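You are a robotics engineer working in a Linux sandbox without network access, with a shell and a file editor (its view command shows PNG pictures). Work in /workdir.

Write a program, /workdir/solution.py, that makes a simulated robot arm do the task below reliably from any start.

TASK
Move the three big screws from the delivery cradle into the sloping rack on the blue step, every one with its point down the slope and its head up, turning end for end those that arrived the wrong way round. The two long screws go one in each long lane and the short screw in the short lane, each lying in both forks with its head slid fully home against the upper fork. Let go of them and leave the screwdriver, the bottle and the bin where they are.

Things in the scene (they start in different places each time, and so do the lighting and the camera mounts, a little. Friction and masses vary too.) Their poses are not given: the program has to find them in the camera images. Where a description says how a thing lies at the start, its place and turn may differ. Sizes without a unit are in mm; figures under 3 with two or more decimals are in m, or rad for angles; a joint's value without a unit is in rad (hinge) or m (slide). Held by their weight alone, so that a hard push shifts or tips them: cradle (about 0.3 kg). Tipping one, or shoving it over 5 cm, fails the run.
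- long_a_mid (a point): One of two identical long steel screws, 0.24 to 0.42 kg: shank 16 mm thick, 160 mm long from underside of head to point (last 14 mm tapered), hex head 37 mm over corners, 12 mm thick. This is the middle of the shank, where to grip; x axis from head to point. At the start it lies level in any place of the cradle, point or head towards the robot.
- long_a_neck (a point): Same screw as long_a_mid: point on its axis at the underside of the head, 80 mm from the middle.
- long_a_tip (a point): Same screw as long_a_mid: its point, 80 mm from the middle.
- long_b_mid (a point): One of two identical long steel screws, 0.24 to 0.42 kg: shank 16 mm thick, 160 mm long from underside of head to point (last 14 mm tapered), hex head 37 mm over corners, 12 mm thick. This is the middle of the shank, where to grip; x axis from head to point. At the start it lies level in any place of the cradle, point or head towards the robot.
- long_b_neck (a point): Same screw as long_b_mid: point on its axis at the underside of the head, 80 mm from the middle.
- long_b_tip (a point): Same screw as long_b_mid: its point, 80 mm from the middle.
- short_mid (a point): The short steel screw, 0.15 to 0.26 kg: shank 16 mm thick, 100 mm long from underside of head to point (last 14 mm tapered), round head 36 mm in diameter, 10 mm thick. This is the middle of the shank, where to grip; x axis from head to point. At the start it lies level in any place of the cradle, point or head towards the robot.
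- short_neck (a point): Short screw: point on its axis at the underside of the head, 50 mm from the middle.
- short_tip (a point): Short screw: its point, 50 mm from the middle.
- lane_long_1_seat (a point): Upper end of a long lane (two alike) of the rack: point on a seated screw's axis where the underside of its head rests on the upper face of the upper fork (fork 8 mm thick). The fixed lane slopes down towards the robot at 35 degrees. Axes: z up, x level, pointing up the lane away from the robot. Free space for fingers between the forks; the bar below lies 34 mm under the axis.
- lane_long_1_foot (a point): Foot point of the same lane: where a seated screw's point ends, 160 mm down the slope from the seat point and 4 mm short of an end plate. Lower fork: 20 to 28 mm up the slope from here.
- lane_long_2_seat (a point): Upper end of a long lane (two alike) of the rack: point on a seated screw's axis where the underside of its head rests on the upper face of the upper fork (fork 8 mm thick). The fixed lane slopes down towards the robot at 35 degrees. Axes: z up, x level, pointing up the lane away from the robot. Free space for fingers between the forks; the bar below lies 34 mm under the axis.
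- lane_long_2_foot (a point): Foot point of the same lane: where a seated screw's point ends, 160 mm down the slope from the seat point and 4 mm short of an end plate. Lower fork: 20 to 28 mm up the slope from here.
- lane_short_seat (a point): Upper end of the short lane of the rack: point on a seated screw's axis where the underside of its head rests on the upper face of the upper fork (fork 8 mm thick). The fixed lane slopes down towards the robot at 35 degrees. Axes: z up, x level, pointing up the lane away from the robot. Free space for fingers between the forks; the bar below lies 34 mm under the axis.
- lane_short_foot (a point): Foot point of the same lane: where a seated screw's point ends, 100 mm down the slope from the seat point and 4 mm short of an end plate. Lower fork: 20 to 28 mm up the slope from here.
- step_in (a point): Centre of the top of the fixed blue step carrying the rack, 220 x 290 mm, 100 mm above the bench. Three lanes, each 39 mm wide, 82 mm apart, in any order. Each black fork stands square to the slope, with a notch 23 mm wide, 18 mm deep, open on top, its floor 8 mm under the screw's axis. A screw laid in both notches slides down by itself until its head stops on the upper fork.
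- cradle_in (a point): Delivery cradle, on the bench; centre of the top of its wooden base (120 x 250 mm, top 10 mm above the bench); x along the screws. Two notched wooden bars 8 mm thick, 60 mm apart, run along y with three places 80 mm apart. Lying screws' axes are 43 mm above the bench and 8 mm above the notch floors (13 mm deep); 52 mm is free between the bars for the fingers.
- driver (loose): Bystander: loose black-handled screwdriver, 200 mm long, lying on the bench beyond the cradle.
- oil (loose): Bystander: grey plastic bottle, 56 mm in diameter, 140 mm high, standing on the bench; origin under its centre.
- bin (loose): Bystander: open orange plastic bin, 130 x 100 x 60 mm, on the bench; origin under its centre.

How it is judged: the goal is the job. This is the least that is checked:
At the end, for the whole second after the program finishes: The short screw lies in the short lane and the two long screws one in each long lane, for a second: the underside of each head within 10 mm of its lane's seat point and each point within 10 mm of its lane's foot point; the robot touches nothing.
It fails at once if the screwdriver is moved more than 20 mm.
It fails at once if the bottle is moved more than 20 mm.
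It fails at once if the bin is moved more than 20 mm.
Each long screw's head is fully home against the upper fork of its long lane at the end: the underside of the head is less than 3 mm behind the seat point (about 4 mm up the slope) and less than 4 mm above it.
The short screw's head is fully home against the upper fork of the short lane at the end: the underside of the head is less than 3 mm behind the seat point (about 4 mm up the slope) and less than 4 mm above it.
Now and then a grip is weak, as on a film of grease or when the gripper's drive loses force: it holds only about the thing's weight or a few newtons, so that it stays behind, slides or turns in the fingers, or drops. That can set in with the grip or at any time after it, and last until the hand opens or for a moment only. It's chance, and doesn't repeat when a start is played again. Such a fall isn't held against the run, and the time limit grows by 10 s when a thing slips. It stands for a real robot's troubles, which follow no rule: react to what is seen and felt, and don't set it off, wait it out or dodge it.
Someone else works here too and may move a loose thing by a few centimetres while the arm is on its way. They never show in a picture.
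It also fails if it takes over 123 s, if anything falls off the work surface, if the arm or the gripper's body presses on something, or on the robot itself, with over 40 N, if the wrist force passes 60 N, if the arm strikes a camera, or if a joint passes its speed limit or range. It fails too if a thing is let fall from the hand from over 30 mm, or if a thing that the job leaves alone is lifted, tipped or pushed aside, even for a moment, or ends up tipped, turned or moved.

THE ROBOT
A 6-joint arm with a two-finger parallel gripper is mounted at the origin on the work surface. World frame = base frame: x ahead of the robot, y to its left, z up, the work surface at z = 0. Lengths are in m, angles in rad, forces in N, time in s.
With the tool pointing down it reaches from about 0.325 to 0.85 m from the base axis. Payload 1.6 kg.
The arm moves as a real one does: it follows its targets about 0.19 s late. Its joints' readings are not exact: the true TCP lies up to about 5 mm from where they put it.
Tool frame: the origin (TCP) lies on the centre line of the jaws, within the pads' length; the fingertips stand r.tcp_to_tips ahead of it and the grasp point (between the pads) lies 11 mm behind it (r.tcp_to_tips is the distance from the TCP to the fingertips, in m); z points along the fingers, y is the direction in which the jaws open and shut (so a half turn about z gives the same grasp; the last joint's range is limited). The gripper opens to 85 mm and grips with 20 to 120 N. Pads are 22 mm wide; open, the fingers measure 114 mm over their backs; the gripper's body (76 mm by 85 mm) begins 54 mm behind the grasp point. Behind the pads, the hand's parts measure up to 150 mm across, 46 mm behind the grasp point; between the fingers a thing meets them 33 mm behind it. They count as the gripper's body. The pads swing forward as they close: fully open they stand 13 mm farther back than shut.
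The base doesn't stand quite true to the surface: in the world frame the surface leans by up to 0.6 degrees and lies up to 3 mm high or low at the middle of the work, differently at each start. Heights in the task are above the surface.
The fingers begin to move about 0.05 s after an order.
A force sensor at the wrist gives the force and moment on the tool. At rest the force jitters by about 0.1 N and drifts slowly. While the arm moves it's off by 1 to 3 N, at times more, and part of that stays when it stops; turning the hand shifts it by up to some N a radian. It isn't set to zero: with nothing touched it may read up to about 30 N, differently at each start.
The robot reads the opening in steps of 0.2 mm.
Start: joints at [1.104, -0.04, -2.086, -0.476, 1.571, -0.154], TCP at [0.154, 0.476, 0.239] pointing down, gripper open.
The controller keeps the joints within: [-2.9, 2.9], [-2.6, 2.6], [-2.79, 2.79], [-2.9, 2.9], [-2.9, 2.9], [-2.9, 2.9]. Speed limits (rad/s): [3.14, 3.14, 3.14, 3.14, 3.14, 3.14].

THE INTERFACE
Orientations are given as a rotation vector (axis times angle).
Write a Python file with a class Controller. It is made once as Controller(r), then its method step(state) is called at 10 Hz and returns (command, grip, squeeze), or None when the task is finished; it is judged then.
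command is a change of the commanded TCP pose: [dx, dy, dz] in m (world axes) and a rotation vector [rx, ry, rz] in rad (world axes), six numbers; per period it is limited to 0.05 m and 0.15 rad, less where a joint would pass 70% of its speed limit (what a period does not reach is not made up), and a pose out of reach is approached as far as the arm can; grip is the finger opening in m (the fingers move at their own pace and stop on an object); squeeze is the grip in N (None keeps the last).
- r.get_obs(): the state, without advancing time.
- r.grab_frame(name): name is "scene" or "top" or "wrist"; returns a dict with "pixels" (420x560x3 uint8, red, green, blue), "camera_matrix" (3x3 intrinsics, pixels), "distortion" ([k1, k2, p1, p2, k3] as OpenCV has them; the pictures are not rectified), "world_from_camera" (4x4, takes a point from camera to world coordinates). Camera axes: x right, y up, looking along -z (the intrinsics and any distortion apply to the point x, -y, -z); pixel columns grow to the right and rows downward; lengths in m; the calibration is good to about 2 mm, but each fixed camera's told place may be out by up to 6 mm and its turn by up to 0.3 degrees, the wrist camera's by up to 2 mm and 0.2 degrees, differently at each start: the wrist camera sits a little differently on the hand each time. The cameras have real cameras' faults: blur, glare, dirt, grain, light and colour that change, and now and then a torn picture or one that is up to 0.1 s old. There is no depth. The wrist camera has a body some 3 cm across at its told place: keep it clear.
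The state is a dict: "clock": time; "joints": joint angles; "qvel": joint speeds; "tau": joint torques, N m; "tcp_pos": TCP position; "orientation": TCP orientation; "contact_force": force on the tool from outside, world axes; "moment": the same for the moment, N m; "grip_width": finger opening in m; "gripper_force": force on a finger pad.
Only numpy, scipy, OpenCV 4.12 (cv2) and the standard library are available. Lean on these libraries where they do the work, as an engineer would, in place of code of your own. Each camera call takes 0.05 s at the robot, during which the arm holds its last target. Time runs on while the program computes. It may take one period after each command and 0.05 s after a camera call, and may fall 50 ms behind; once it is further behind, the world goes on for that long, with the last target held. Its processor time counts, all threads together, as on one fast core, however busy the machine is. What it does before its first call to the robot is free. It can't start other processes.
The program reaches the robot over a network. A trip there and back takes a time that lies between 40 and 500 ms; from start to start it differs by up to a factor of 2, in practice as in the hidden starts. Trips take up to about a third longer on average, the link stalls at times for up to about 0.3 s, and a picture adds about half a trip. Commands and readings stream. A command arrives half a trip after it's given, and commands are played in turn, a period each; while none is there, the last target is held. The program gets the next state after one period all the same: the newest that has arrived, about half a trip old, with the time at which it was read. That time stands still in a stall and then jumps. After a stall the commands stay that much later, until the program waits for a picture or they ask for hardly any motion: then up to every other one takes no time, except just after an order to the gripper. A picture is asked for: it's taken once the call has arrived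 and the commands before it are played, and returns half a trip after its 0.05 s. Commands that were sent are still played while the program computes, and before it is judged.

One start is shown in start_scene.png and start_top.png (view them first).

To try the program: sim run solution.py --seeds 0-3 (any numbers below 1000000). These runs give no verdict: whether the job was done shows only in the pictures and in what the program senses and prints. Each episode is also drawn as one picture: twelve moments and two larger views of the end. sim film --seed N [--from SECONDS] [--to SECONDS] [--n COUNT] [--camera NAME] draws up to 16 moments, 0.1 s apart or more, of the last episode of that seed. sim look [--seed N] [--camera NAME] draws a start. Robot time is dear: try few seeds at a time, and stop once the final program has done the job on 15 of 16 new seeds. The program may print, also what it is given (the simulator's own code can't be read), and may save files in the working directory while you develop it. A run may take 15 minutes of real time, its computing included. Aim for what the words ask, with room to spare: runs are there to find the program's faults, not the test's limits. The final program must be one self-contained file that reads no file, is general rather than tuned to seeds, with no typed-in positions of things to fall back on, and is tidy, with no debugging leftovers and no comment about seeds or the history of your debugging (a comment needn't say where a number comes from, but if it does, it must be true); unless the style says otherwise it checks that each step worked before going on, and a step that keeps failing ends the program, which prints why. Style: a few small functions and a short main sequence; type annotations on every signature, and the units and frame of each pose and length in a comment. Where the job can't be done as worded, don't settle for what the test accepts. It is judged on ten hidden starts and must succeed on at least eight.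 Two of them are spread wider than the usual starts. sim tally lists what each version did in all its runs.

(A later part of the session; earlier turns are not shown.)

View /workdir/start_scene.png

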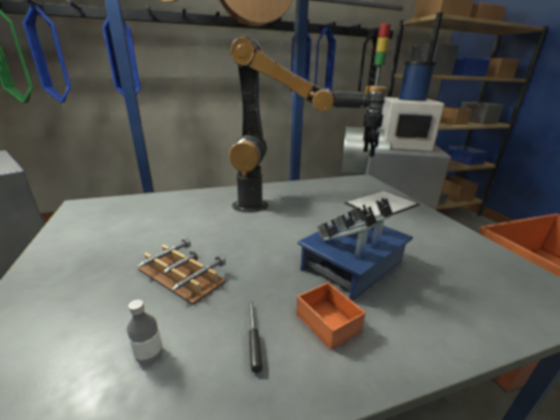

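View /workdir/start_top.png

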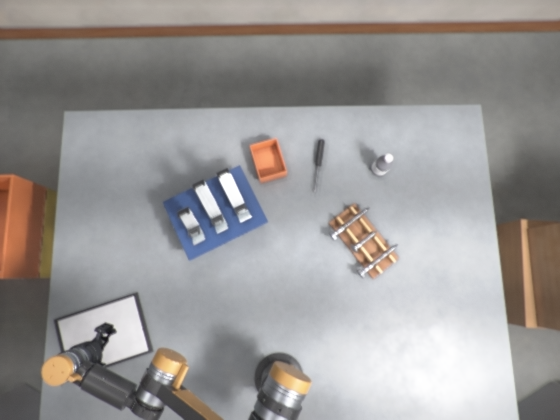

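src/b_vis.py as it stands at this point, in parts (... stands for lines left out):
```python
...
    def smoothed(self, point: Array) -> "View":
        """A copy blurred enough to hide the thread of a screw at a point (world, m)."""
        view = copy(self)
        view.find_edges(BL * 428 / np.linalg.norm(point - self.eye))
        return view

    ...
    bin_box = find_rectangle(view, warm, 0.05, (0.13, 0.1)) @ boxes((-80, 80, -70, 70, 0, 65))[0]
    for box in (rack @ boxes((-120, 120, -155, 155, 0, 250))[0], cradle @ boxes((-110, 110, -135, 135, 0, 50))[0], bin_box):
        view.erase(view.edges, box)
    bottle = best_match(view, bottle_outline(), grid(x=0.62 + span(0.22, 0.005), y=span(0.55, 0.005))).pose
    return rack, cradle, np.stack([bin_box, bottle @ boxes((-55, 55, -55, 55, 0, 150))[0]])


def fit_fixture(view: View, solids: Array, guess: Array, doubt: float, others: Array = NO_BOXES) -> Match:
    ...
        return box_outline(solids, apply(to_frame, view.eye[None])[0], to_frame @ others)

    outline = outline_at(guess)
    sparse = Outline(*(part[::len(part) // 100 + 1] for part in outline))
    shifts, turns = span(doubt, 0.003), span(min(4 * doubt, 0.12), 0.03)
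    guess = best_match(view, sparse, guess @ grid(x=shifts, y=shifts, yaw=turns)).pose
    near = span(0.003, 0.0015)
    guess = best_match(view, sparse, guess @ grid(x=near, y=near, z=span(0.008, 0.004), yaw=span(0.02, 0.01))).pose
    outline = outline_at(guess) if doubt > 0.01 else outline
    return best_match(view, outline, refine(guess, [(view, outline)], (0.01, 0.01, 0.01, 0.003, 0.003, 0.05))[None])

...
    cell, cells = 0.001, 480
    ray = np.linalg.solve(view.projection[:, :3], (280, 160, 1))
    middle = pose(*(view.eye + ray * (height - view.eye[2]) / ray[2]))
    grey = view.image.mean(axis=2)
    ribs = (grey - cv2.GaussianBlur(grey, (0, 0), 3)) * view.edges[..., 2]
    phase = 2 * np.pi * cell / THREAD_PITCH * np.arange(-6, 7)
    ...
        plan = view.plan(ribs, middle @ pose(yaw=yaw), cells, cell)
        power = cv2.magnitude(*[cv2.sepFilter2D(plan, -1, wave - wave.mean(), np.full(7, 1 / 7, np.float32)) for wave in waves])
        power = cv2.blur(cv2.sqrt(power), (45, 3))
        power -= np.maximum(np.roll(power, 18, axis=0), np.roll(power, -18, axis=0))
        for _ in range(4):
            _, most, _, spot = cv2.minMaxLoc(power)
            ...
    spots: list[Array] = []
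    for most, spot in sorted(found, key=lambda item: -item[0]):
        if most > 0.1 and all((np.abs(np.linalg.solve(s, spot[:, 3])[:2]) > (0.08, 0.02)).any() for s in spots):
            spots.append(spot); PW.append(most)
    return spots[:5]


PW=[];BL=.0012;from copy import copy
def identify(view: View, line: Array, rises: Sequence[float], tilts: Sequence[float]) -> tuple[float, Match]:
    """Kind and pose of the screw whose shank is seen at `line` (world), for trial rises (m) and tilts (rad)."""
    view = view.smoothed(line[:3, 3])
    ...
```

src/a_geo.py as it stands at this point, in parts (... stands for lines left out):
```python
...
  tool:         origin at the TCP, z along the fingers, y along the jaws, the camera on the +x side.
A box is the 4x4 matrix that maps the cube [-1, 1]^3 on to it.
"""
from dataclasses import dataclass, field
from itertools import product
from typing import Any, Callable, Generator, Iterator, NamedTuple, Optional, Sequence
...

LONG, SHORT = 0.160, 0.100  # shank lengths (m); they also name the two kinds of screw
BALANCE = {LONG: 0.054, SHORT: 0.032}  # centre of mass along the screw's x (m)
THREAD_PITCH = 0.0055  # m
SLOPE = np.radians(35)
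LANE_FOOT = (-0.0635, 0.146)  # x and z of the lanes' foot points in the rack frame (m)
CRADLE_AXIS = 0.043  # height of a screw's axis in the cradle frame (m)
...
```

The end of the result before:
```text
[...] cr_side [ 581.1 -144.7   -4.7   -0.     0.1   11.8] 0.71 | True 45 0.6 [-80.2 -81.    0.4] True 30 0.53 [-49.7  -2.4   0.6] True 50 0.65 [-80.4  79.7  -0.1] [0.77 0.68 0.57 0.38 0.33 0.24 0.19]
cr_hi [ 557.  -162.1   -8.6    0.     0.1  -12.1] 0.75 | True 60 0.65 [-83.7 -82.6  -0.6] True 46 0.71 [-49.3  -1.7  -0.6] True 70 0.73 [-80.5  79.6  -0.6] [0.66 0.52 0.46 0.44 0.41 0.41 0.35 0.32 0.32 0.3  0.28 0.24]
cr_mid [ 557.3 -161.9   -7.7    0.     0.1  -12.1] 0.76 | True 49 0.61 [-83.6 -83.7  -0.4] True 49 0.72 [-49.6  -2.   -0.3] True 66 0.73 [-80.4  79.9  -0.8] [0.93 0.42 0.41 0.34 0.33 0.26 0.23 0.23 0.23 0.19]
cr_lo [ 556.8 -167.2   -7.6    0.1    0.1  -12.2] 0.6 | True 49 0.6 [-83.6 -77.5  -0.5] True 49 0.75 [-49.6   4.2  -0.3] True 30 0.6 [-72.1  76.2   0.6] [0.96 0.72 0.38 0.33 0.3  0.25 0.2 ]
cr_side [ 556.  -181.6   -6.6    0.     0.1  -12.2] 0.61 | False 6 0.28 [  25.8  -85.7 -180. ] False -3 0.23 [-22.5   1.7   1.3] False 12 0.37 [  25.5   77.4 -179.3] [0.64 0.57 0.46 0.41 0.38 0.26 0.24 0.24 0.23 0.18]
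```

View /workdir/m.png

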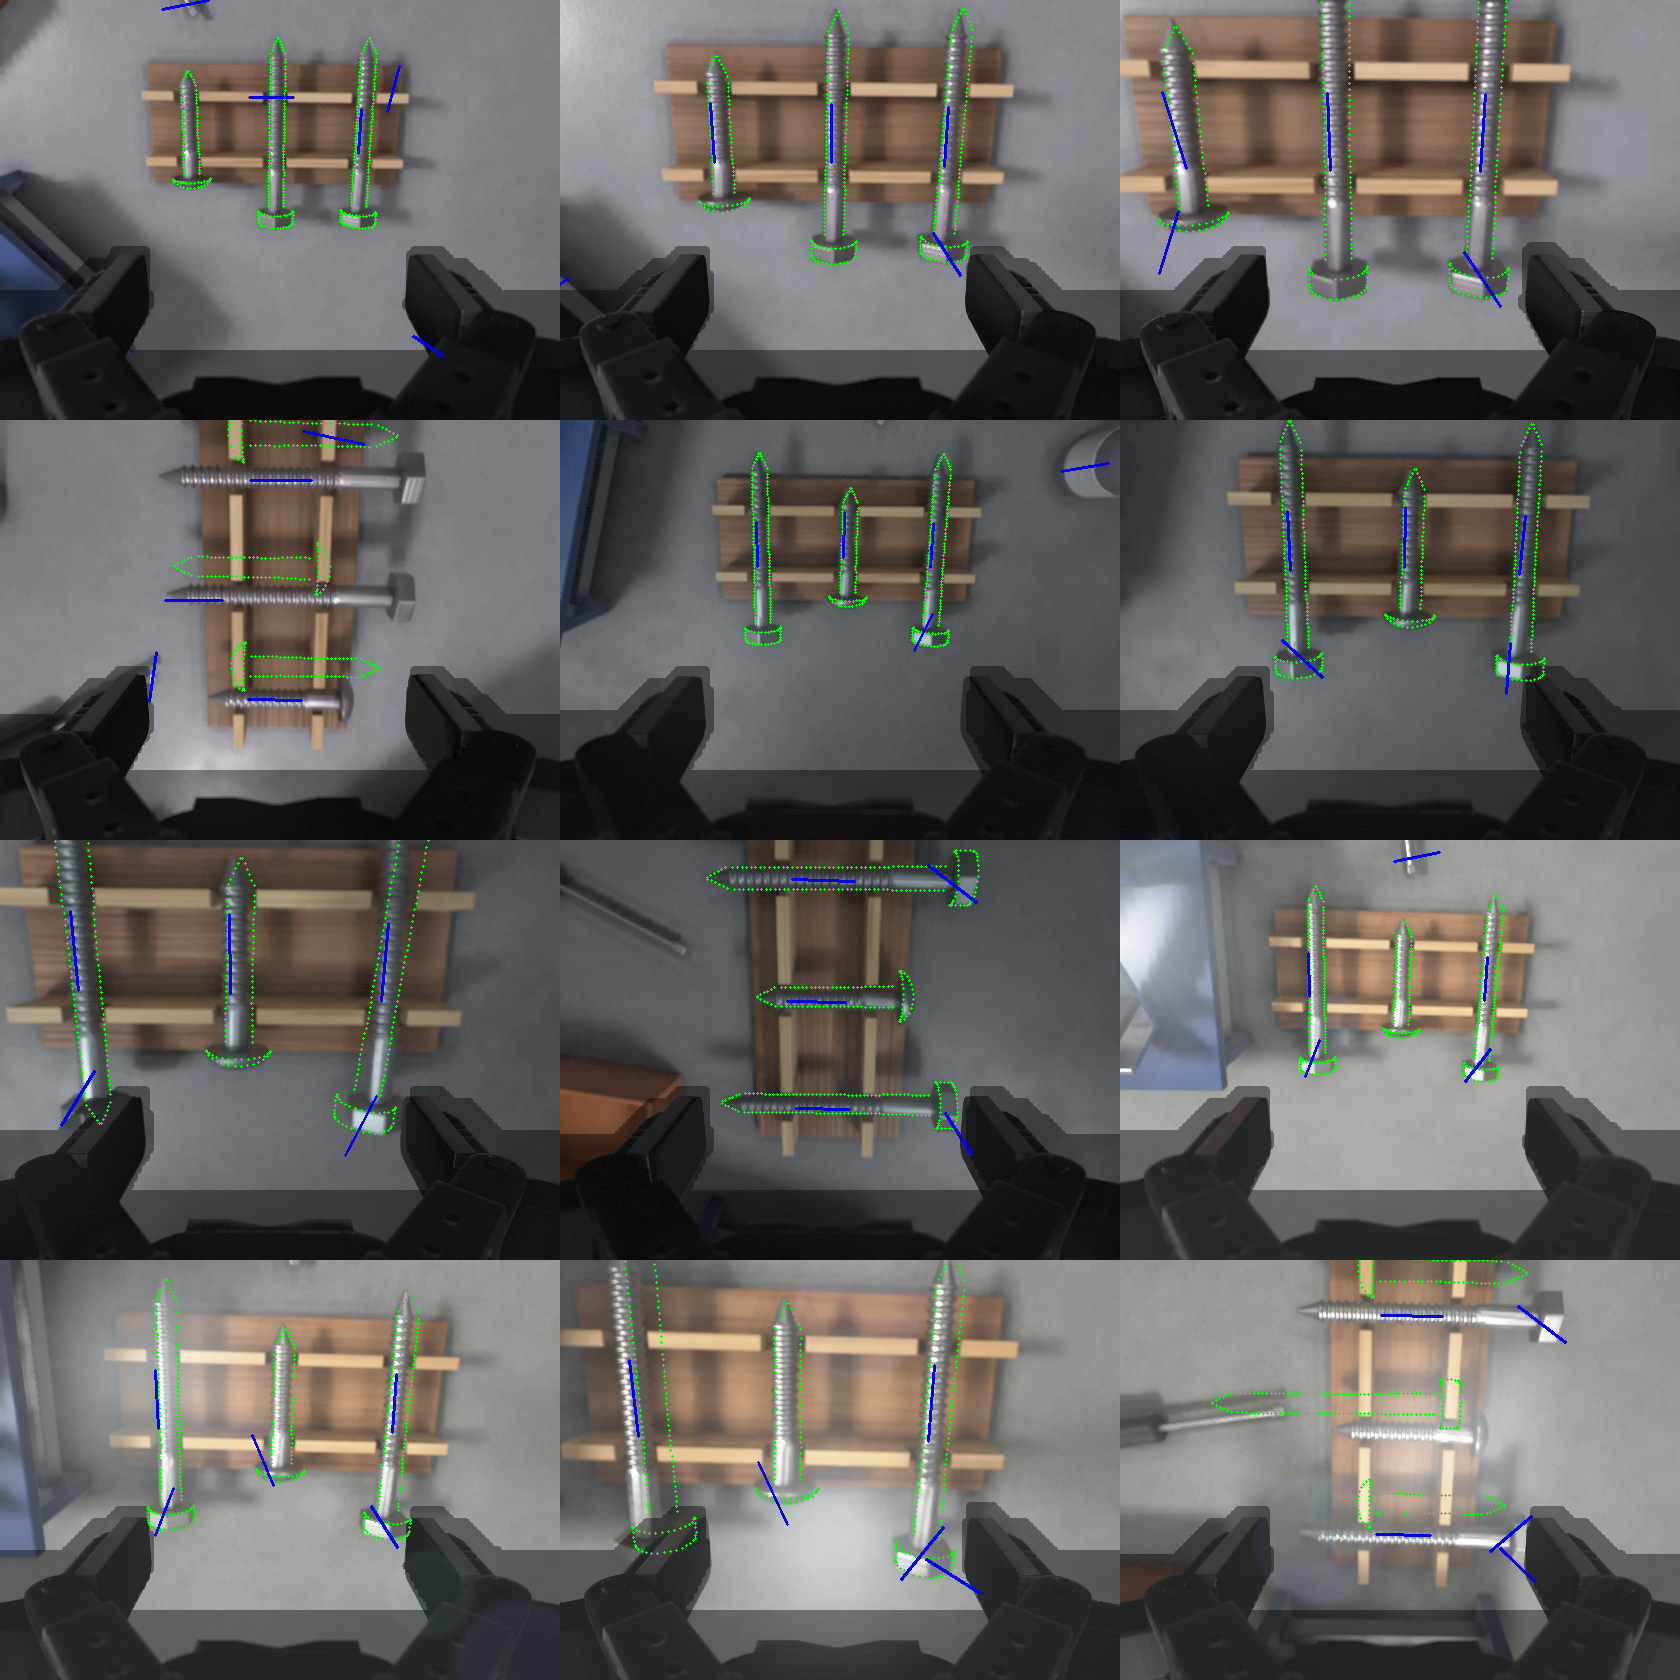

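```bash
cd /workdir; python3 - <<'E'
s=open('src/b_vis.py').read()
s=s.replace("PW=[];BL=.0012;from copy import copy\n","").replace("BL * 428 / np","0.5 / np").replace("; PW.append(most)","")
a=s.index("    sparse = Outline(");b=s.index("    outline = outline_at(guess) if")
s=s[:a]+'''    lengthwise = np.abs(outline.tangents[:, 1]) < 0.5
    some = np.concatenate([group[::len(group) // 50 + 1] for group in map(np.flatnonzero, (lengthwise, ~lengthwise))])
    shifts, turns, near = span(doubt, 0.003), span(min(4 * doubt, 0.12), 0.03), span(0.003, 0.0015)
    guess = best_match(view.smoothed(guess[:3, 3]), Outline(outline.points[some], outline.tangents[some]),
                       guess @ grid(x=shifts, y=shifts, yaw=turns)).pose
    guess = best_match(view, outline, guess @ grid(x=near, y=near, z=span(0.008, 0.004), yaw=span(0.02, 0.01))).pose
'''+s[b:]
a=s.index("    grey = view.image.mean");b=s.index("        power -= np.max")
s=s[:a]+'''    grey = np.sqrt(view.colour.mean(axis=2))
    ribs = (cv2.GaussianBlur(grey, (0, 0), 0.7) - cv2.GaussianBlur(grey, (0, 0), 2.5)) * view.free
    found = []
    for yaw in np.arange(0, np.pi, np.pi / 16):
        plan = view.plan(ribs, middle @ pose(yaw=yaw), cells, cell)
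        power = cv2.blur(np.sqrt(np.abs(cv2.Sobel(plan, -1, 1, 0))), (45, 7))
'''+s[b:]
s=s.replace("    bottle = best_match(view, bottle_outline(), grid(x=0.62 + span(0.22, 0.005), y=span(0.55, 0.005))).pose\n    return rack, cradle, np.stack([bin_box, bottle @ boxes((-55, 55, -55, 55, 0, 150))[0]])",
"    bottle = best_match(view, bottle_outline(), grid(x=0.62 + span(0.22, 0.005), y=span(0.55, 0.005)))\n    bottle_box = bottle.pose @ boxes((-50, 50, -50, 50, 0, 145))[0]\n    return rack, cradle, np.stack([bin_box, bottle_box] if bottle.quality > 0.4 else [bin_box])")
open('src/b_vis.py','w').write(s)
s=open('src/a_geo.py').read()
s=s.replace("from dataclasses","from copy import copy\nfrom dataclasses").replace("THREAD_PITCH = 0.0055  # m\n","")
open('src/a_geo.py','w').write(s)
E
cat > src/c_plan.py <<'E'
# ---------------------------------------------------------------- what is known of the scene

@dataclass(eq=False)
class Screw:
    length: float  # m
    pose: Array  # world for a loose screw, tool frame for one in the hand


@dataclass
class Scene:
    rack: Array  # world pose
    cradle: Array  # world pose
    bystanders: Array  # boxes, world
    lanes: list[float] = field(default_factory=lambda: [LONG] * 3)  # the length each lane takes (m)
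    empty: set[int] = field(default_factory=lambda: {0, 1, 2})  # lanes still to fill
    loose: list[Screw] = field(default_factory=list)  # screws seen outside their seats

    def seat(self, lane: int) -> Array:
        """Pose (world) of a screw seated in a lane."""
        return self.rack @ seat_pose(lane, self.lanes[lane])

    def seated(self) -> list[Screw]:
        return [Screw(self.lanes[lane], self.seat(lane)) for lane in {0, 1, 2} - self.empty]

    def missing(self, length: float) -> int:
        """How many screws of a length (m) are neither seated nor seen loose."""
        return sum(self.lanes[lane] == length for lane in self.empty) - sum(s.length == length for s in self.loose)

    def obstacles(self, but: Optional[Screw] = None) -> Array:
        """Boxes (world) round everything, the bench and the robot's base included."""
        return np.concatenate([
            self.cradle @ boxes((-2000, 2000, -2000, 2000, -100, 0)), self.cradle @ cradle_boxes(),
            self.rack @ boxes((-110, 110, -145, 145, 0, 100)), self.rack @ rack_boxes(self.lanes),
            boxes((-130, 130, -130, 130, 0, 350)), self.bystanders,
            *[s.pose @ screw_boxes(s.length) for s in self.loose + self.seated() if s is not but]])


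def find_rack(scene: Scene, view: View) -> None:
    """Fit the rack from its rough pose and tell which lane is the short one."""
    orders = [[SHORT if lane == short else LONG for lane in range(3)] for short in range(3)]
    fits = [fit_fixture(view, rack_boxes(lanes), scene.rack, 0.021) for lanes in orders]
    _, second, best = np.argsort([fit.score for fit in fits])
    if fits[best].quality < 0.55 or fits[best].score < 1.1 * fits[second].score:
        raise Failure("cannot make out the rack")
    scene.rack, scene.lanes = fits[best].pose, orders[best]


def track_rack(scene: Scene, view: View, screws: list[Screw]) -> None:
    """Refit the rack, which some screws (world) and the seated ones partly hide."""
    covers = np.concatenate([NO_BOXES] + [s.pose @ screw_boxes(s.length) for s in screws + scene.seated()])
    fit = fit_fixture(view, rack_boxes(scene.lanes), scene.rack, 0.003, covers)
    if fit.quality < 0.45 or np.abs(difference(scene.rack, fit.pose)[:3]).max() > 0.01:
        raise Failure("cannot make out the rack")
    scene.rack = fit.pose


def track_cradle(scene: Scene, view: View) -> None:
    """Refit the cradle if it is in sight; the screws lying in it move along."""
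    fit = fit_fixture(view, cradle_boxes(), scene.cradle, 0.045)
    if fit.quality > 0.5 and fit.score > 50:
        for screw in scene.loose:
            if in_cradle(scene, screw):
                screw.pose = fit.pose @ np.linalg.solve(scene.cradle, screw.pose)
        scene.cradle = fit.pose


def in_cradle(scene: Scene, screw: Screw) -> bool:
    """Whether a loose screw lies in the cradle's notches."""
    ends = apply(np.linalg.solve(scene.cradle, screw.pose), np.array([(0, 0, 0), (screw.length, 0, 0)]))
    return bool((np.abs(ends - (0, 0, CRADLE_AXIS)) < (0.13, 0.09, 0.004)).all())


def track_screw(scene: Scene, view: View, screw: Screw) -> bool:
    """Refit a loose screw near its last pose; False if it isn't there."""
    view = view.smoothed(screw.pose[:3, 3])
    trials = grid(x=span(0.008, 0.002), y=span(0.004, 0.001), yaw=span(0.03, 0.015))
    guess = match_screw(view, screw.length, screw.pose @ trials).pose
    fit = fit_screw([view], screw.length, facing(guess, UP), (0.005, 0.002, 0.0005, 0.01, 0.003, 0.02))
    screw.pose = fit.pose
    return fit.quality > 0.35


def scan(scene: Scene, view: View) -> None:
    """Add the missing screws that the picture shows."""
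    track_cradle(scene, view)
    found = [identify(view, scene.cradle @ pose(y=y, z=CRADLE_AXIS), [0], [0]) for y in (-0.08, 0, 0.08)]
    for length, match in sorted(found, key=lambda item: -item[1].score):
        screw = Screw(length, facing(match.pose, UP))
        others = [s.pose @ screw_boxes(s.length)[:1] for s in scene.loose + scene.seated()]
        if match.quality > 0.38 and scene.missing(length) and \
                clearance(screw.pose @ screw_boxes(length)[:1], np.concatenate([NO_BOXES, *others])) > -0.008:
            scene.loose.append(screw)


def track_held(view: View, tool: Array, held: Screw) -> None:
    """Refit the pose of the screw in the hand; tool is the TCP pose (world) of the picture."""
    view = view.smoothed(tool[:3, 3])
    near = match_screw(view, held.length, tool @ held.pose @ grid(x=span(0.006, 0.001), y=span(0.002, 0.001)))
    slid = grid(pitch=span(0.9, 0.1), z=span(0.012, 0.004))[:, None] @ held.pose @ grid(x=span(0.06, 0.002))
    far = match_screw(view, held.length, tool @ slid.reshape(-1, 4, 4))
    guess = facing(near.pose, -tool[:3, 2])
    fit = fit_screw([view], held.length, guess, (0.005, 0.002, 0.0003, 0.01, 0.002, 0.002))
    DBG('held', view=view, tool=tool, held=copy(held), near=near, far=far, fit=fit)
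    held.pose = np.linalg.solve(tool, fit.pose)


def home_gap(scene: Scene, view: View, lane: int) -> Optional[float]:
    """How far (m) up the slope from its seat the lane's screw lies; None if the lane shows none."""
    seat, length = scene.seat(lane), scene.lanes[lane]
    view = view.smoothed(seat[:3, 3])
    guess = match_screw(view, length, seat @ grid(x=np.arange(-0.02, 0.003, 0.001), y=span(0.004, 0.001),
                                                  yaw=span(0.04, 0.02)))
    fit = fit_screw([view], length, facing(guess.pose, UP), (0.003, 0.002, 0.0005, 0.01, 0.003, 0.02))
    DBG('home', view=view, seat=seat, length=length, fit=fit)
    return -np.linalg.solve(seat, fit.pose)[0, 3] if fit.quality > 0.35 else None


# ---------------------------------------------------------------- planning

UP = np.array([0.0, 0.0, 1.0])
STAND_OFF = pose(z=-0.1)  # tool frame: where the hand looks from before it grips and after it lets go
RELEASE = pose(x=-0.005, z=0.002)  # seat frame: where the screw is let go
HOVER = pose(x=-0.005, z=0.045)  # seat frame: where the screw waits for the last picture


def strain(tools: Array) -> Array:
    """Cost of TCP poses (world): zero when easy, rising with a folded elbow, infinite out of reach."""
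    return np.where(reachable(tools), 5 * np.maximum(-2.35 - joint_angles(tools)[..., 2], 0), np.inf)


def hand_fits(tool: Array, obstacles: Array, margin: float) -> bool:
    """Whether the hand, just open, clears the boxes (world) by a margin (m) at a TCP pose and on its way there."""
    return (clearance(tool @ NARROW_HAND, obstacles) > margin
            and clearance(tool @ pose(z=-0.03) @ NARROW_HAND, obstacles) > margin
            and clearance(tool @ STAND_OFF @ OPEN_HAND, obstacles) > 0.012)


def place_options(scene: Scene, length: float, holds: Array) -> tuple[Array, Array, Array]:
    """For a stack of screw poses in the tool frame: TCP poses (world) that lay each in a lane, costs and lanes."""
    lanes, rolls = (np.array(column) for column in zip(*product(
        [lane for lane in scene.empty if scene.lanes[lane] == length], np.radians(span(24, 6)))))
    seats, hands = np.stack([scene.seat(lane) for lane in lanes]), pose(roll=rolls) @ np.linalg.inv(holds)[:, None]
    tools, hovers = (seats @ RELEASE @ hands).reshape(-1, 4, 4), (seats @ HOVER @ hands).reshape(-1, 4, 4)
    costs = np.max([strain(tools), strain(hovers), strain(tools @ STAND_OFF)], axis=0).reshape(len(holds), -1)
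    return tools.reshape(hands.shape), costs + 8 * np.abs(rolls) - 0.1 * lanes, lanes


def plan_place(scene: Scene, held: Screw, obstacles: Array, margin: float) -> Optional[tuple[int, Array]]:
    """A lane for the screw in the hand and the TCP pose (world) at which to let go, if there is one."""
    (tools,), (costs,), lanes = place_options(scene, held.length, held.pose[None])
    for k in np.argsort(costs)[:np.isfinite(costs).sum()]:
        if hand_fits(tools[k], obstacles, margin):
            return int(lanes[k]), tools[k]
    return None


def plan_pick(scene: Scene, screw: Screw, now: Array) -> Optional[tuple[float, Array]]:
    """Cost and TCP pose (world) of the best grip that also suits a lane; now is the present TCP pose.

    The last joint can't make a half turn from everywhere, so the hand may roll about the shank, lean
    along it, stand a little askew to it, or take the screw with the camera over the point.
    """
    obstacles, lying = scene.obstacles(but=screw), facing(screw.pose, UP)
    spots = [x for x in sorted(np.arange(0.032, screw.length - 0.044, 0.002), key=lambda x: abs(x - BALANCE[screw.length]))
             if clearance(lying @ pose(x=x, pitch=np.pi) @ NARROW_HAND[:2], obstacles) > 0.004][:5:2]
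    grips = np.array(list(product(spots, np.radians((10, 0, 20, -10)), (0, np.pi), (0.011, 0.006, 0.0))))
    if not len(grips):
        return None
    x, lean, flip, depth = grips.T
    hands = pose(pitch=np.pi - lean) @ pose(z=depth, yaw=flip)
    holds = np.linalg.inv(pose(x=x) @ hands)
    roll, skew = np.radians(list(product(span(25, 5), span(4, 4)))).T
    tools = (lying @ pose(x=x))[:, None] @ pose(roll=roll, yaw=skew) @ hands[:, None]
    flat = tools.reshape(-1, 4, 4)
    costs = np.maximum(strain(flat), strain(flat @ STAND_OFF)).reshape(len(grips), -1) + 5 * np.abs(roll) + 10 * np.abs(skew)
    costs += 0.5 * (np.abs(difference(now, flat @ STAND_OFF)[:, 3:]).max(axis=1) > 0.05).reshape(costs.shape)
    costs += (100 * np.abs(x - BALANCE[screw.length]) + 3 * np.abs(lean - 0.15) + flip + 100 * (0.011 - depth)
              + place_options(scene, screw.length, holds)[1].min(axis=1))[:, None]
    refused = set()
    for k in np.argsort(costs, axis=None)[:min(np.isfinite(costs).sum(), 1500)]:
        grip = k // len(roll)
        if grip not in refused and hand_fits(flat[k], obstacles, 0.0035):
            if plan_place(scene, Screw(screw.length, holds[grip]), obstacles, 0.004):
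                return float(costs.flat[k]), flat[k]
            refused.add(grip)
    return None


def plan_route(start: Array, goal: Array, body: Array, obstacles: Array, loaded: bool) -> Array:
    """Joint angles along a way between two TCP poses (world) that keeps the body (tool frame) off the obstacles.

    A screw is carried low over the free bench on the robot's side, where a fall does the least harm.
    """
    ends = joint_angles(np.stack([start, goal]))
    margin = min(0.02, *[0.7 * clearance(tool @ body, obstacles) for tool in (start, goal)])
    far = np.linalg.norm(goal[:3, 3] - start[:3, 3]) > 0.2
    for pull, height in product((0.15, 0) if loaded and far else (0,), (0, 0.12, 0.16, 0.2, 0.25, 0.3, 0.36, 0.42)):
        vias = tool_pose(ends[0] + np.outer((0.25, 0.8) if pull else (0, 1), ends[1] - ends[0]))
        for via, end in zip(vias, (start, goal)):
            radius = np.hypot(*end[:2, 3])
            via[:3, 3] = *(end[:2, 3] * min(1, max(radius - pull, 0.39) / radius)), max(end[2, 3], height)
        corners = np.concatenate([ends[:1], joint_angles(vias), ends[1:]])
        path = np.concatenate([np.linspace(a, b, 2 + int(np.abs(b - a).max() / 0.06)) for a, b in zip(corners, corners[1:])])
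        if reachable(vias).all() and all(clearance(tool @ body, obstacles) >= margin for tool in tool_pose(path)):
            return path
    raise Failure("no clear way for the arm")


def viewpoint(spot: Array, height: float) -> Array:
    """TCP pose (world), pointing down from a height (m), that has the place of a level pose in its picture."""
    ahead = np.arctan2(spot[1, 0], spot[0, 0])
    x, y = spot[:2, 3]
    scale = np.clip(np.hypot(x, y), 0.37, 0.72) / np.hypot(x, y)
    return pose(x * scale, y * scale, height, roll=np.pi, yaw=ahead)


NARROW_HAND, OPEN_HAND = hand_boxes(NARROW), hand_boxes(OPEN)


E
cat > src/d_run.py <<'E'
# ---------------------------------------------------------------- the arm

class Arm:
    """Motions, pictures and the gripper, as generators that yield one order a period."""

    def __init__(self, robot: Any) -> None:
        self.robot = robot
        self.state = robot.get_obs()
        self.target = self.measured()  # commanded TCP pose, world
        self.mount = np.linalg.solve(self.target, robot.grab_frame("wrist")["world_from_camera"])  # tool frame
        self.rest_force = np.array(self.state["contact_force"])  # world axes, N
        self.opening, self.squeeze = OPEN, FIRM
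        self.held: Optional[Screw] = None

    def measured(self) -> Array:
        """The TCP pose (world) that the joints give."""
        return pose(*self.state["tcp_pos"], *Rotation.from_rotvec(self.state["orientation"]).as_euler("xyz"))

    def push(self) -> float:
        """Size of the force on the tool (N) beyond that felt at the last picture."""
        return float(np.linalg.norm(self.state["contact_force"] - self.rest_force))

    def tick(self, target: Array, limit: float) -> Steps:
        """Order a TCP pose (world) for a period; fails on a push over limit (N) or when the screw is lost."""
        change, self.target = difference(self.target, target), target
        yield change, self.opening, self.squeeze
        if self.held and self.state["grip_width"] < 0.008:
            raise Failure("the screw slipped out of the hand")
        if self.push() > limit:
            raise Failure(f"met a force of {self.push():.0f} N")

    def wait(self, periods: int, limit: float = np.inf) -> Steps:
        for _ in range(periods):
            yield from self.tick(self.target, limit)

    def follow(self, path: Array, speed: float, limit: float) -> Steps:
        """Run smoothly along rows of joint angles (rad), at up to a TCP speed (m/s) and a push (N)."""
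        tools = tool_pose(path)
        moves = difference(tools[:-1], tools[1:])
        times = np.r_[0, np.cumsum(np.max([np.linalg.norm(moves[:, :3], axis=1) / speed,
                                           np.linalg.norm(moves[:, 3:], axis=1) / 1.35,
                                           np.abs(np.diff(path, axis=0)).max(axis=1) / 1.7], axis=0))]
        ramp = 5 if speed > 0.25 else 3  # periods
        ticks = np.linspace(0, times[-1], int(times[-1] * 10) + 2)[1:]
        joints = np.stack([np.interp(ticks, times, joint) for joint in path.T], axis=1)
        joints = np.concatenate([[path[0]] * (ramp // 2), joints, [path[-1]] * (ramp // 2)])
        for tool in tool_pose(uniform_filter1d(joints, ramp, axis=0, mode="nearest")):
            yield from self.tick(tool, limit)

    def line(self, goal: Array, speed: float, limit: float = 20) -> Steps:
        """Move straight to a TCP pose (world), at up to a speed (m/s) and a push (N)."""
        moves = np.linspace(0, 1, 12)[:, None] * difference(self.target, goal)
        tools = pose(*(self.target[:3, 3] + moves[:, :3]).T)
        tools[:, :3, :3] = Rotation.from_rotvec(moves[:, 3:]).as_matrix() @ self.target[:3, :3]
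        yield from self.follow(joint_angles(tools), speed, limit)

    def travel(self, goal: Array, scene: Scene) -> Steps:
        """Move to a TCP pose (world), clear of everything."""
        body = np.concatenate([NARROW_HAND, self.held.pose @ screw_boxes(self.held.length)]) if self.held else OPEN_HAND
        yield from self.follow(plan_route(self.target, goal, body, scene.obstacles(), bool(self.held)), 0.4, 25)

    def look(self) -> Steps:
        """Come to rest and return the wrist camera's View."""
        yield from self.wait(4)
        frame = self.robot.grab_frame("wrist")
        self.state = self.robot.get_obs()
        self.target = frame["world_from_camera"] @ np.linalg.inv(self.mount)
        self.rest_force = np.array(self.state["contact_force"])
        return View(frame, self.target @ finger_boxes(0.016 if self.held else self.opening))

    def set_fingers(self, opening: float) -> Steps:
        """Order an opening (m) and wait until the fingers have moved and stopped."""
        self.opening = opening
        widths = [self.state["grip_width"]]
        while len(widths) < 16:
            yield from self.wait(1)
            widths.append(self.state["grip_width"])
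            arrived = abs(widths[-1] - opening) < 0.002
            if arrived or opening == SHUT and widths[-1] < 0.02 and self.state["gripper_force"] > 0.5 * self.squeeze:
                return


# ---------------------------------------------------------------- the job

def patiently(arm: Arm, read: Callable[[View], Any]) -> Steps:
    """Return what `read` makes of a wrist picture, taking up to three if it fails."""
    for tries_left in (2, 1, 0):
        view = yield from arm.look()
        try:
            return read(view)
        except Failure:
            if not tries_left:
                raise


def search(arm: Arm, scene: Scene) -> Steps:
    """Look about until every screw is accounted for."""
    for spot in [scene.cradle @ pose(x=-0.01)] * 2:
        if not scene.missing(LONG) and not scene.missing(SHORT):
            return
        yield from arm.travel(viewpoint(spot, 0.27), scene)
        scan(scene, (yield from arm.look()))
    if scene.missing(LONG) or scene.missing(SHORT):
        raise Failure("cannot find all the screws")


def approach(arm: Arm, scene: Scene) -> Steps:
    """Stand off the easiest loose screw and look at it afresh; return it and the TCP pose (world) to grip at."""
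    plans = [(plan, screw) for screw in scene.loose if (plan := plan_pick(scene, screw, arm.target))]
    if not plans:
        raise Failure("no way to grip a screw")
    plan, screw = min(plans, key=lambda item: item[0][0])
    for _ in range(3):
        yield from arm.travel(plan[1] @ STAND_OFF, scene)
        view = yield from arm.look()
        track_cradle(scene, view)
        if not track_screw(scene, view, screw):
            scene.loose.remove(screw)
            raise Failure("the screw is not where it was")
        if not (plan := plan_pick(scene, screw, arm.target)):
            break
        offset = np.abs(difference(arm.target, plan[1] @ STAND_OFF))
        if offset[:3].max() < 0.025 and offset[3:].max() < 0.2:
            return screw, plan[1]
    raise Failure("no way to grip the screw")


def pick(arm: Arm, scene: Scene) -> Steps:
    """Grip a loose screw and lift it."""
    yield from search(arm, scene)
    screw, tool = yield from approach(arm, scene)
    DBG('pick', tool=tool, screw=copy(screw))
    arm.opening, arm.squeeze = NARROW, FIRM
    yield from arm.line(tool @ pose(z=-0.04), 0.15)
    yield from arm.line(tool, 0.07, 15)
    yield from arm.wait(2, 15)
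    yield from arm.set_fingers(SHUT)
    if not 0.012 < arm.state["grip_width"] < 0.02:
        raise Failure("the fingers did not close on the shank")
    grip = np.linalg.solve(tool, screw.pose)
    grip = pose(grip[0, 3], 0, grip[2, 3], pitch=np.arctan2(-grip[2, 0], grip[0, 0]))
    arm.held = Screw(screw.length, facing(grip, -UP))
    scene.loose.remove(screw)
    yield from arm.line(pose(z=0.05) @ tool, 0.1, 30)
    view = yield from arm.look()
    track_held(view, arm.target, arm.held)


def aim(arm: Arm, scene: Scene, view: View) -> None:
    """Refit the screw in the hand and the rack behind it, from one picture."""
    track_held(view, arm.target, arm.held)
    track_rack(scene, view, [Screw(arm.held.length, arm.target @ arm.held.pose)])


def place(arm: Arm, scene: Scene) -> Steps:
    """Lay the screw in the hand in a lane, let go, and check that it slid home."""
    for looks in range(4):
        if not (plan := plan_place(scene, arm.held, scene.obstacles(), 0.002)):
            raise Failure("the screw cannot go into a lane as it is held")
        lane, tool = plan
        seat = scene.seat(lane)
        from_release = np.linalg.inv(seat @ RELEASE) @ tool
        offset = np.abs(difference(arm.target, seat @ HOVER @ from_release))
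        if looks and offset[:3].max() < 0.015 and offset[3:].max() < 0.1:
            break
        yield from arm.travel(seat @ HOVER @ from_release, scene)
        yield from patiently(arm, lambda view: aim(arm, scene, view))
    else:
        raise Failure("the screw keeps shifting in the hand")
    DBG('place', tool=tool, lane=lane, rack=scene.rack)
    yield from arm.line(seat @ RELEASE @ pose(z=0.025) @ from_release, 0.08)
    arm.squeeze = LIGHT  # a miss then moves the screw in the fingers and does not load the wrist
    yield from arm.line(tool, 0.035, 12)
    yield from arm.wait(3, 12)
    arm.held = None
    yield from arm.set_fingers(NARROW)
    yield from arm.line(tool @ STAND_OFF, 0.2)
    arm.opening = OPEN
    view = yield from arm.look()
    track_rack(scene, view, [Screw(scene.lanes[lane], seat)])
    gap = home_gap(scene, view, lane)
    if gap is None or gap > 0.003:
        raise Failure(f"the screw did not slide home {gap}")
    scene.empty.remove(lane)


def job(arm: Arm) -> Steps:
    """The main sequence."""
    scene = Scene(*find_layout(View(arm.robot.grab_frame("top"))))
    DBG('scene', scene=scene)
    yield from arm.travel(viewpoint(scene.rack @ pose(x=0.01), 0.38), scene)
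    yield from patiently(arm, lambda view: find_rack(scene, view))
    while scene.empty:
        yield from pick(arm, scene)
        yield from place(arm, scene)
    print("Done: all three screws are home.")


class Controller:
    def __init__(self, r: Any) -> None:
        cv2.setNumThreads(1)
        self.arm = Arm(r)
        self.orders = job(self.arm)

    def step(self, state: dict[str, Any]) -> Optional[Order]:
        self.arm.state = state
        try:
            return next(self.orders, None)
        except Failure as failure:
            print(f"Gave up: {failure}.")
            return None
E
cat > src/z_dbg.py <<'E'


import pickle as _pk, time as _tm, os as _os, traceback as _tb
np.set_printoptions(precision=3,suppress=True,linewidth=170)
_L=dict(ev=[],fr=[],st=[]); _C=[None]
def _xyz(T): return np.r_[T[:3,3]*1e3,np.degrees(Rotation.from_matrix(T[:3,:3]).as_euler('xyz'))].round(1)
def DBG(tag,**k):
    c=_C[0]
    if c is None: return
    k.pop('view',None); t=c.arm.state['clock']; _L['ev'].append((t,tag,len(_L['fr'])-1,k))
    if tag=='held': 
        I=np.linalg.inv(k['tool']); print(f'{t:.1f} held',k['held'].length,'exp',_xyz(k['held'].pose)[[0,1,2,4]],*[f"{n} {_xyz(I@k[n].pose)[[0,1,2,4]]} {k[n].score:.0f} {k[n].quality:.2f}" for n in ('near','far','fit')])
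    if tag=='home': print(f'{t:.1f} home',_xyz(np.linalg.inv(k['seat'])@k['fit'].pose),round(k['fit'].score),round(k['fit'].quality,2))
    if tag=='pick': print(f'{t:.1f} pick',k['screw'].length,_xyz(k['screw'].pose)[[0,1,2,4,5]],'tool in screw',_xyz(np.linalg.inv(facing(k['screw'].pose,UP))@k['tool']),'q',joint_angles(k['tool'])[[2,5]])
    if tag=='place': print(f'{t:.1f} place',k['lane'],_xyz(k['rack']),'q',joint_angles(k['tool'])[[2,5]])
class _R:
    def __init__(s,r): s.r=r
    def get_obs(s): return s.r.get_obs()
    def grab_frame(s,n):
        f=s.r.grab_frame(n); g=dict(f); g['name']=n; g['st']=s.r.get_obs()
        if _C[0]: g['opening']=0.016 if _C[0].arm.held else _C[0].arm.opening
        _L['fr'].append(g); return f
_Base=Controller
class Controller(_Base):
    def __init__(s,r): super().__init__(_R(r)); _C[0]=s; s.cpu=0
    def step(s,st):
        t=_tm.process_time()
        try: o=super().step(st)
        except Exception: print(_tb.format_exc()); o=None
        s.cpu+=_tm.process_time()-t
        _L['st'].append((st,s.arm.target,s.arm.opening,s.arm.squeeze,bool(s.arm.held),s.arm.push()))
        if o is None or st['clock']>120 and not getattr(s,'saved',0):
            s.saved=1
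            import dataclasses
            def cl(v):
                if dataclasses.is_dataclass(v): return {a:cl(b) for a,b in vars(v).items()}
                if isinstance(v,Match): return tuple(v)
                if isinstance(v,list): return [cl(x) for x in v]
                return v
            n=f"/workdir/d/r{int(_tm.time())%100000}_{_os.getpid()}.pkl"
            _pk.dump(dict(fr=_L['fr'],st=_L['st'],ev=[(t,g,i,{a:cl(b) for a,b in k.items()}) for t,g,i,k in _L['ev']]),open(n,'wb'))
            print('cpu',round(s.cpu,1),n)
        return o
E
cat > t4.py <<'E'
from dev import *
import dev
dev.DBG=lambda *a,**k:None
rng=np.random.default_rng(0);bad=0;T=[]
for it in range(60):
    cy=rng.uniform(-.33,-.08);cx=rng.uniform(.44,.62)
    yaw=np.arctan2(cy,cx)-.14+rng.uniform(-.25,.25)
    ry=rng.uniform(.13,.36);rx=rng.uniform(.43,.64)
    sc=Scene(pose(rx,ry,0,yaw=rng.uniform(-.4,.55)),pose(cx,cy,0,yaw=yaw),NO_BOXES)
    if clearance(sc.rack@boxes((-110,110,-145,145,0,100)),sc.cradle@cradle_boxes())<.02: continue
    sc.lanes=list(rng.permutation([LONG,LONG,SHORT]))
    sc.loose=[Screw(L,sc.cradle@pose(y=y,z=.043,yaw=np.pi*(rng.random()<.1))@pose(x=-L/2+rng.uniform(-.004,.004))) for L,y in zip(rng.permutation([LONG,LONG,SHORT]),(-.08,0,.08))]
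    now=viewpoint(sc.cradle,.27);out=[]
    while sc.loose:
        t=time.process_time();P=[(p,s) for s in sc.loose if (p:=plan_pick(sc,s,now))];T.append(time.process_time()-t)
        if not P: out.append('NOPLAN');bad+=1;break
        (c,tool),s=min(P,key=lambda i:i[0][0]);g=xyz(np.linalg.inv(s.pose)@tool)
        try:
            plan_route(now,tool@STAND_OFF,OPEN_HAND,sc.obstacles(),False)
            sc.loose.remove(s);grip=np.linalg.solve(tool,s.pose);h=Screw(s.length,facing(pose(grip[0,3],0,grip[2,3],pitch=np.arctan2(-grip[2,0],grip[0,0])),-UP))
            lane,tp=plan_place(sc,h,sc.obstacles(),.002);seat=sc.seat(lane)
            t=time.process_time();path=plan_route(pose(z=.05)@tool,seat@HOVER@np.linalg.inv(seat@RELEASE)@tp,np.concatenate([NARROW_HAND,h.pose@screw_boxes(h.length)]),sc.obstacles(),True)
            P=tool_pose(path)[:,:3,3]
            out.append(f"c{c:.1f} x{g[0]:.0f} z{g[2]:.0f} r{(g[3]+90)%180-90:.0f} p{g[4]:.0f} {'B' if abs(g[5])<90 else 'A'} h{P[:,2].max():.2f} r{np.hypot(P[:,0],P[:,1]).min():.2f} {time.process_time()-t:.2f}s")
        except Failure as e: out.append(str(e));bad+=1;break
        sc.empty.remove(lane);now=tp@STAND_OFF
    print(it,' | '.join(out))
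print(bad,np.mean(T),np.max(T))
E
export OMP_NUM_THREADS=1 OPENBLAS_NUM_THREADS=1; python3 t4.py
```

```text
0 c2.6 x45 z-6 r5 p10 A h0.22 r0.39 0.01s | c3.0 x72 z-11 r-5 p0 A h0.25 r0.39 0.01s | c5.8 x78 z-10 r20 p0 A h0.23 r0.39 0.01s
1 c3.2 x46 z-10 r0 p20 A h0.25 r0.39 0.01s | c4.6 x72 z-11 r15 p0 A h0.30 r0.39 0.03s | c5.1 x68 z-11 r0 p-10 B h0.30 r0.39 0.01s
2 c2.2 x72 z-11 r0 p10 A h0.24 r0.39 0.01s | c4.3 x70 z-11 r-10 p0 A h0.30 r0.39 0.01s | c6.3 x44 z-10 r25 p0 A h0.30 r0.39 0.01s
4 c1.7 x40 z-11 r0 p0 A h0.25 r0.39 0.01s | c2.8 x74 z-11 r0 p10 A h0.26 r0.39 0.01s | c3.6 x33 z-6 r0 p10 A h0.26 r0.39 0.01s
5 c3.0 x42 z-11 r0 p10 A h0.30 r0.39 0.01s | c3.0 x72 z-11 r-5 p10 A h0.25 r0.39 0.01s | c5.9 x71 z-6 r-20 p9 A h0.30 r0.39 0.01s
6 c4.2 x44 z-11 r-15 p0 A h0.25 r0.44 0.01s | c4.5 x32 z-11 r10 p0 A h0.26 r0.43 0.01s | c5.2 x66 z-11 r0 p0 B h0.24 r0.45 0.01s
8 c0.9 x38 z-11 r0 p0 A h0.22 r0.39 0.01s | c2.7 x34 z-11 r0 p10 A h0.25 r0.39 0.01s | c4.7 x32 z-11 r10 p0 A h0.26 r0.39 0.01s
10 c2.2 x74 z-11 r0 p10 A h0.23 r0.43 0.02s | c2.5 x72 z-11 r-5 p10 A h0.24 r0.39 0.01s | c5.3 x42 z-11 r0 p-10 B h0.25 r0.39 0.01s
11 c1.7 x68 z-11 r0 p0 A h0.23 r0.44 0.01s | c2.7 x72 z-11 r0 p0 A h0.23 r0.42 0.01s | c2.9 x42 z-11 r-10 p10 A h0.22 r0.42 0.01s
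12 c2.3 x48 z-10 r0 p20 A h0.21 r0.39 0.02s | c2.8 x34 z-11 r0 p10 A h0.26 r0.39 0.01s | c5.7 x32 z-11 r10 p0 A h0.30 r0.39 0.01s
13 c2.8 x72 z-11 r-5 p10 A h0.31 r0.39 0.01s | c5.0 x48 z-10 r-20 p9 A h0.30 r0.39 0.01s | c6.9 x70 z-11 r0 p-10 B h0.26 r0.39 0.01s
14 c1.6 x40 z-11 r0 p0 A h0.22 r0.48 0.01s | c3.2 x76 z-11 r0 p10 A h0.23 r0.48 0.01s | c5.8 x78 z-10 r-20 p0 A h0.23 r0.48 0.01s
15 c1.3 x42 z-11 r0 p10 A h0.22 r0.45 0.01s | c2.9 x74 z-11 r0 p10 A h0.26 r0.42 0.02s | c5.5 x74 z-11 r0 p-10 B h0.23 r0.39 0.01s
16 c1.4 x36 z-11 r0 p0 A h0.25 r0.42 0.01s | c2.2 x70 z-11 r5 p10 A h0.23 r0.48 0.02s | c5.3 x78 z-11 r15 p0 A h0.23 r0.46 0.01s
17 c3.0 x72 z-11 r0 p10 A h0.26 r0.39 0.01s | c3.9 x76 z-10 r0 p20 A h0.23 r0.39 0.02s | c6.1 x46 z-10 r0 p-20 B h0.25 r0.39 0.01s
18 c2.4 x38 z-11 r-5 p0 A h0.25 r0.39 0.01s | c4.8 x70 z-10 r-20 p-9 A h0.24 r0.39 0.01s | c5.2 x71 z-6 r10 p-10 A h0.24 r0.39 0.01s
20 c2.3 x46 z-11 r0 p10 A h0.22 r0.41 0.01s | c4.4 x69 z-6 r-15 p10 A h0.24 r0.39 0.01s | c6.9 x72 z-5 r25 p0 A h0.30 r0.39 0.01s
21 c1.6 x68 z-11 r0 p10 A h0.23 r0.44 0.02s | c2.1 x72 z-11 r0 p10 A h0.23 r0.47 0.01s | c3.1 x38 z-11 r10 p0 A h0.22 r0.41 0.01s
22 c1.2 x40 z-11 r0 p0 A h0.22 r0.47 0.01s | c2.0 x72 z-11 r0 p10 A h0.23 r0.48 0.01s | c4.1 x76 z-11 r10 p10 A h0.23 r0.46 0.01s
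23 c1.5 x42 z-11 r0 p10 A h0.22 r0.39 0.01s | c2.9 x70 z-11 r-5 p0 A h0.23 r0.39 0.01s | c4.8 x68 z-10 r-20 p-9 A h0.24 r0.39 0.01s
24 c3.5 x80 z-11 r0 p10 A h0.23 r0.40 0.01s | c4.3 x68 z-11 r-15 p0 A h0.24 r0.39 0.01s | c5.2 x44 z-10 r20 p0 A h0.30 r0.39 0.01s
25 c1.6 x46 z-11 r0 p10 A h0.21 r0.39 0.01s | c4.4 x80 z-11 r10 p10 A h0.23 r0.39 0.01s | c5.6 x70 z-11 r0 p-10 B h0.25 r0.39 0.01s
26 c2.8 x72 z-11 r0 p10 A h0.24 r0.39 0.02s | c4.3 x42 z-11 r0 p-10 B h0.22 r0.41 0.02s | c6.7 x33 z-6 r0 p-10 B h0.26 r0.39 0.01s
27 c2.5 x46 z-11 r0 p10 A h0.25 r0.39 0.01s | c3.8 x80 z-11 r0 p10 A h0.25 r0.39 0.01s | c6.4 x33 z-6 r0 p-10 B h0.27 r0.40 0.01s
28 c2.1 x72 z-11 r0 p0 A h0.23 r0.42 0.01s | c2.8 x72 z-11 r0 p0 A h0.23 r0.42 0.01s | c4.9 x44 z-10 r-25 p0 A h0.22 r0.39 0.01s
29 c3.6 x80 z-11 r0 p10 A h0.23 r0.47 0.01s | c4.0 x40 z-10 r-20 p0 A h0.22 r0.43 0.01s | c5.8 x78 z-10 r20 p0 A h0.23 r0.44 0.01s
30 c1.8 x70 z-11 r0 p10 A h0.25 r0.43 0.03s | c4.0 x76 z-11 r10 p10 A h0.23 r0.40 0.02s | c4.6 x40 z-11 r0 p-10 B h0.21 r0.39 0.01s
31 c1.0 x40 z-11 r0 p10 A h0.22 r0.41 0.01s | c2.5 x72 z-11 r-5 p10 A h0.23 r0.39 0.01s | c4.8 x72 z-11 r-15 p0 A h0.23 r0.39 0.01s
32 c3.1 x74 z-11 r0 p10 A h0.23 r0.39 0.01s | c3.9 x42 z-11 r-15 p0 A h0.25 r0.39 0.01s | c4.6 x70 z-11 r15 p0 A h0.24 r0.39 0.01s
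33 c2.3 x68 z-11 r0 p0 A h0.24 r0.41 0.01s | c3.7 x76 z-11 r-5 p10 A h0.25 r0.39 0.01s | c4.3 x36 z-11 r0 p0 B h0.22 r0.40 0.01s
34 c2.6 x48 z-11 r0 p10 A h0.21 r0.39 0.01s | c3.2 x76 z-11 r0 p10 A h0.25 r0.39 0.01s | c5.6 x74 z-11 r0 p-10 B h0.24 r0.39 0.01s
35 c1.6 x38 z-11 r0 p0 A h0.25 r0.45 0.01s | c3.5 x76 z-11 r5 p10 A h0.23 r0.44 0.01s | c5.4 x74 z-11 r0 p-10 B h0.23 r0.45 0.01s
36 c2.8 x68 z-11 r0 p0 A h0.24 r0.43 0.01s | c4.7 x44 z-10 r-25 p0 A h0.30 r0.40 0.01s | c4.8 x68 z-11 r0 p-10 B h0.24 r0.41 0.01s
37 c2.6 x42 z-11 r0 p10 A h0.26 r0.39 0.01s | c3.3 x74 z-11 r0 p10 A h0.31 r0.39 0.03s | c9.7 x82 z-10 r0 p-20 B h0.22 r0.39 0.01s
38 c1.9 x70 z-11 r0 p0 A h0.24 r0.39 0.01s | c3.7 x72 z-11 r-10 p10 A h0.24 r0.39 0.01s | c5.4 x40 z-11 r0 p-10 B h0.25 r0.39 0.01s
39 c2.2 x42 z-11 r-5 p0 A h0.22 r0.48 0.02s | c4.3 x68 z-11 r-15 p0 A h0.24 r0.43 0.02s | c5.3 x72 z-11 r0 p-10 B h0.24 r0.39 0.01s
40 c1.9 x70 z-11 r0 p10 A h0.24 r0.46 0.01s | c3.1 x74 z-11 r0 p10 A h0.23 r0.44 0.01s | c5.0 x44 z-10 r25 p-9 A h0.22 r0.42 0.01s
41 c1.2 x40 z-11 r0 p0 A h0.22 r0.48 0.01s | c2.2 x74 z-11 r0 p10 A h0.23 r0.49 0.01s | c5.1 x70 z-11 r0 p-10 B h0.24 r0.46 0.01s
42 c3.1 x72 z-11 r10 p10 A h0.25 r0.39 0.01s | c5.5 x50 z-10 r-20 p9 A h0.30 r0.39 0.01s | c5.5 x70 z-11 r0 p-10 B h0.30 r0.39 0.01s
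43 c2.7 x34 z-11 r0 p10 A h0.26 r0.39 0.01s | c4.2 x42 z-10 r-20 p0 A h0.22 r0.39 0.01s | c4.6 x70 z-11 r15 p0 A h0.24 r0.39 0.01s
44 c2.4 x46 z-11 r0 p10 A h0.22 r0.43 0.01s | c4.8 x70 z-10 r20 p0 A h0.23 r0.43 0.02s | c5.8 x78 z-10 r-20 p0 A h0.24 r0.41 0.01s
45 c1.8 x70 z-11 r0 p10 A h0.24 r0.46 0.01s | c3.8 x74 z-11 r10 p10 A h0.23 r0.45 0.01s | c6.0 x48 z-11 r0 p-10 B h0.25 r0.43 0.01s
46 c2.2 x42 z-11 r0 p10 A h0.31 r0.39 0.01s | c2.3 x72 z-11 r0 p10 A h0.26 r0.39 0.01s | c5.6 x80 z-10 r15 p10 A h0.25 r0.39 0.01s
47 c2.2 x34 z-11 r0 p0 A h0.26 r0.39 0.01s | c3.0 x76 z-11 r5 p10 A h0.25 r0.39 0.01s | c4.3 x40 z-11 r-15 p0 A h0.30 r0.39 0.01s
48 c1.6 x46 z-11 r0 p10 A h0.22 r0.39 0.01s | c2.8 x68 z-11 r0 p10 A h0.24 r0.39 0.01s | c5.1 x72 z-11 r-5 p10 A h0.25 r0.39 0.01s
49 c0.9 x38 z-11 r0 p0 A h0.22 r0.51 0.01s | c2.1 x66 z-11 r0 p0 A h0.24 r0.50 0.01s | c6.1 x80 z-11 r0 p-10 B h0.23 r0.45 0.01s
50 c2.4 x70 z-11 r0 p0 A h0.23 r0.39 0.01s | c4.1 x48 z-11 r10 p0 A h0.21 r0.39 0.01s | c5.3 x74 z-10 r-20 p0 A h0.23 r0.39 0.01s
51 c1.6 x68 z-11 r0 p10 A h0.24 r0.39 0.01s | c2.7 x66 z-11 r-5 p0 A h0.30 r0.39 0.01s | c5.2 x42 z-10 r-20 p0 A h0.30 r0.39 0.01s
52 c3.1 x76 z-11 r0 p10 A h0.23 r0.40 0.01s | c4.3 x40 z-11 r0 p-10 B h0.25 r0.39 0.01s | c5.5 x70 z-11 r0 p-10 B h0.25 r0.39 0.01s
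53 c2.1 x44 z-11 r0 p10 A h0.21 r0.51 0.02s | c5.4 x70 z-10 r-25 p-9 A h0.24 r0.47 0.01s | c5.9 x34 z-11 r0 p-10 B h0.26 r0.44 0.01s
54 c2.2 x74 z-11 r0 p10 A h0.23 r0.47 0.01s | c3.5 x42 z-11 r10 p0 A h0.25 r0.45 0.01s | c6.9 x73 z-5 r-25 p-9 A h0.30 r0.46 0.01s
55 c1.3 x42 z-11 r0 p10 A h0.22 r0.46 0.01s | c2.9 x74 z-11 r0 p10 A h0.23 r0.53 0.02s | c5.5 x74 z-11 r0 p-10 B h0.23 r0.43 0.01s
56 c1.1 x38 z-11 r0 p10 A h0.22 r0.39 0.01s | c4.2 x76 z-11 r5 p10 A h0.23 r0.39 0.01s | c6.6 x70 z-10 r25 p0 A h0.25 r0.39 0.01s
57 c2.4 x72 z-11 r0 p10 A h0.24 r0.39 0.01s | c3.8 x42 z-11 r-15 p0 A h0.22 r0.39 0.02s | c5.7 x32 z-6 r15 p0 A h0.26 r0.39 0.01s
58 c3.5 x80 z-11 r0 p10 A h0.23 r0.40 0.01s | c4.8 x70 z-11 r15 p0 A h0.30 r0.39 0.01s | c5.8 x40 z-11 r0 p-10 B h0.25 r0.39 0.01s
59 c1.5 x42 z-11 r0 p0 A h0.22 r0.42 0.01s | c4.8 x80 z-10 r15 p10 A h0.23 r0.40 0.01s | c5.0 x70 z-11 r0 p-10 B h0.23 r0.39 0.01s
0 0.08675670444047619 0.15215814000000094
```

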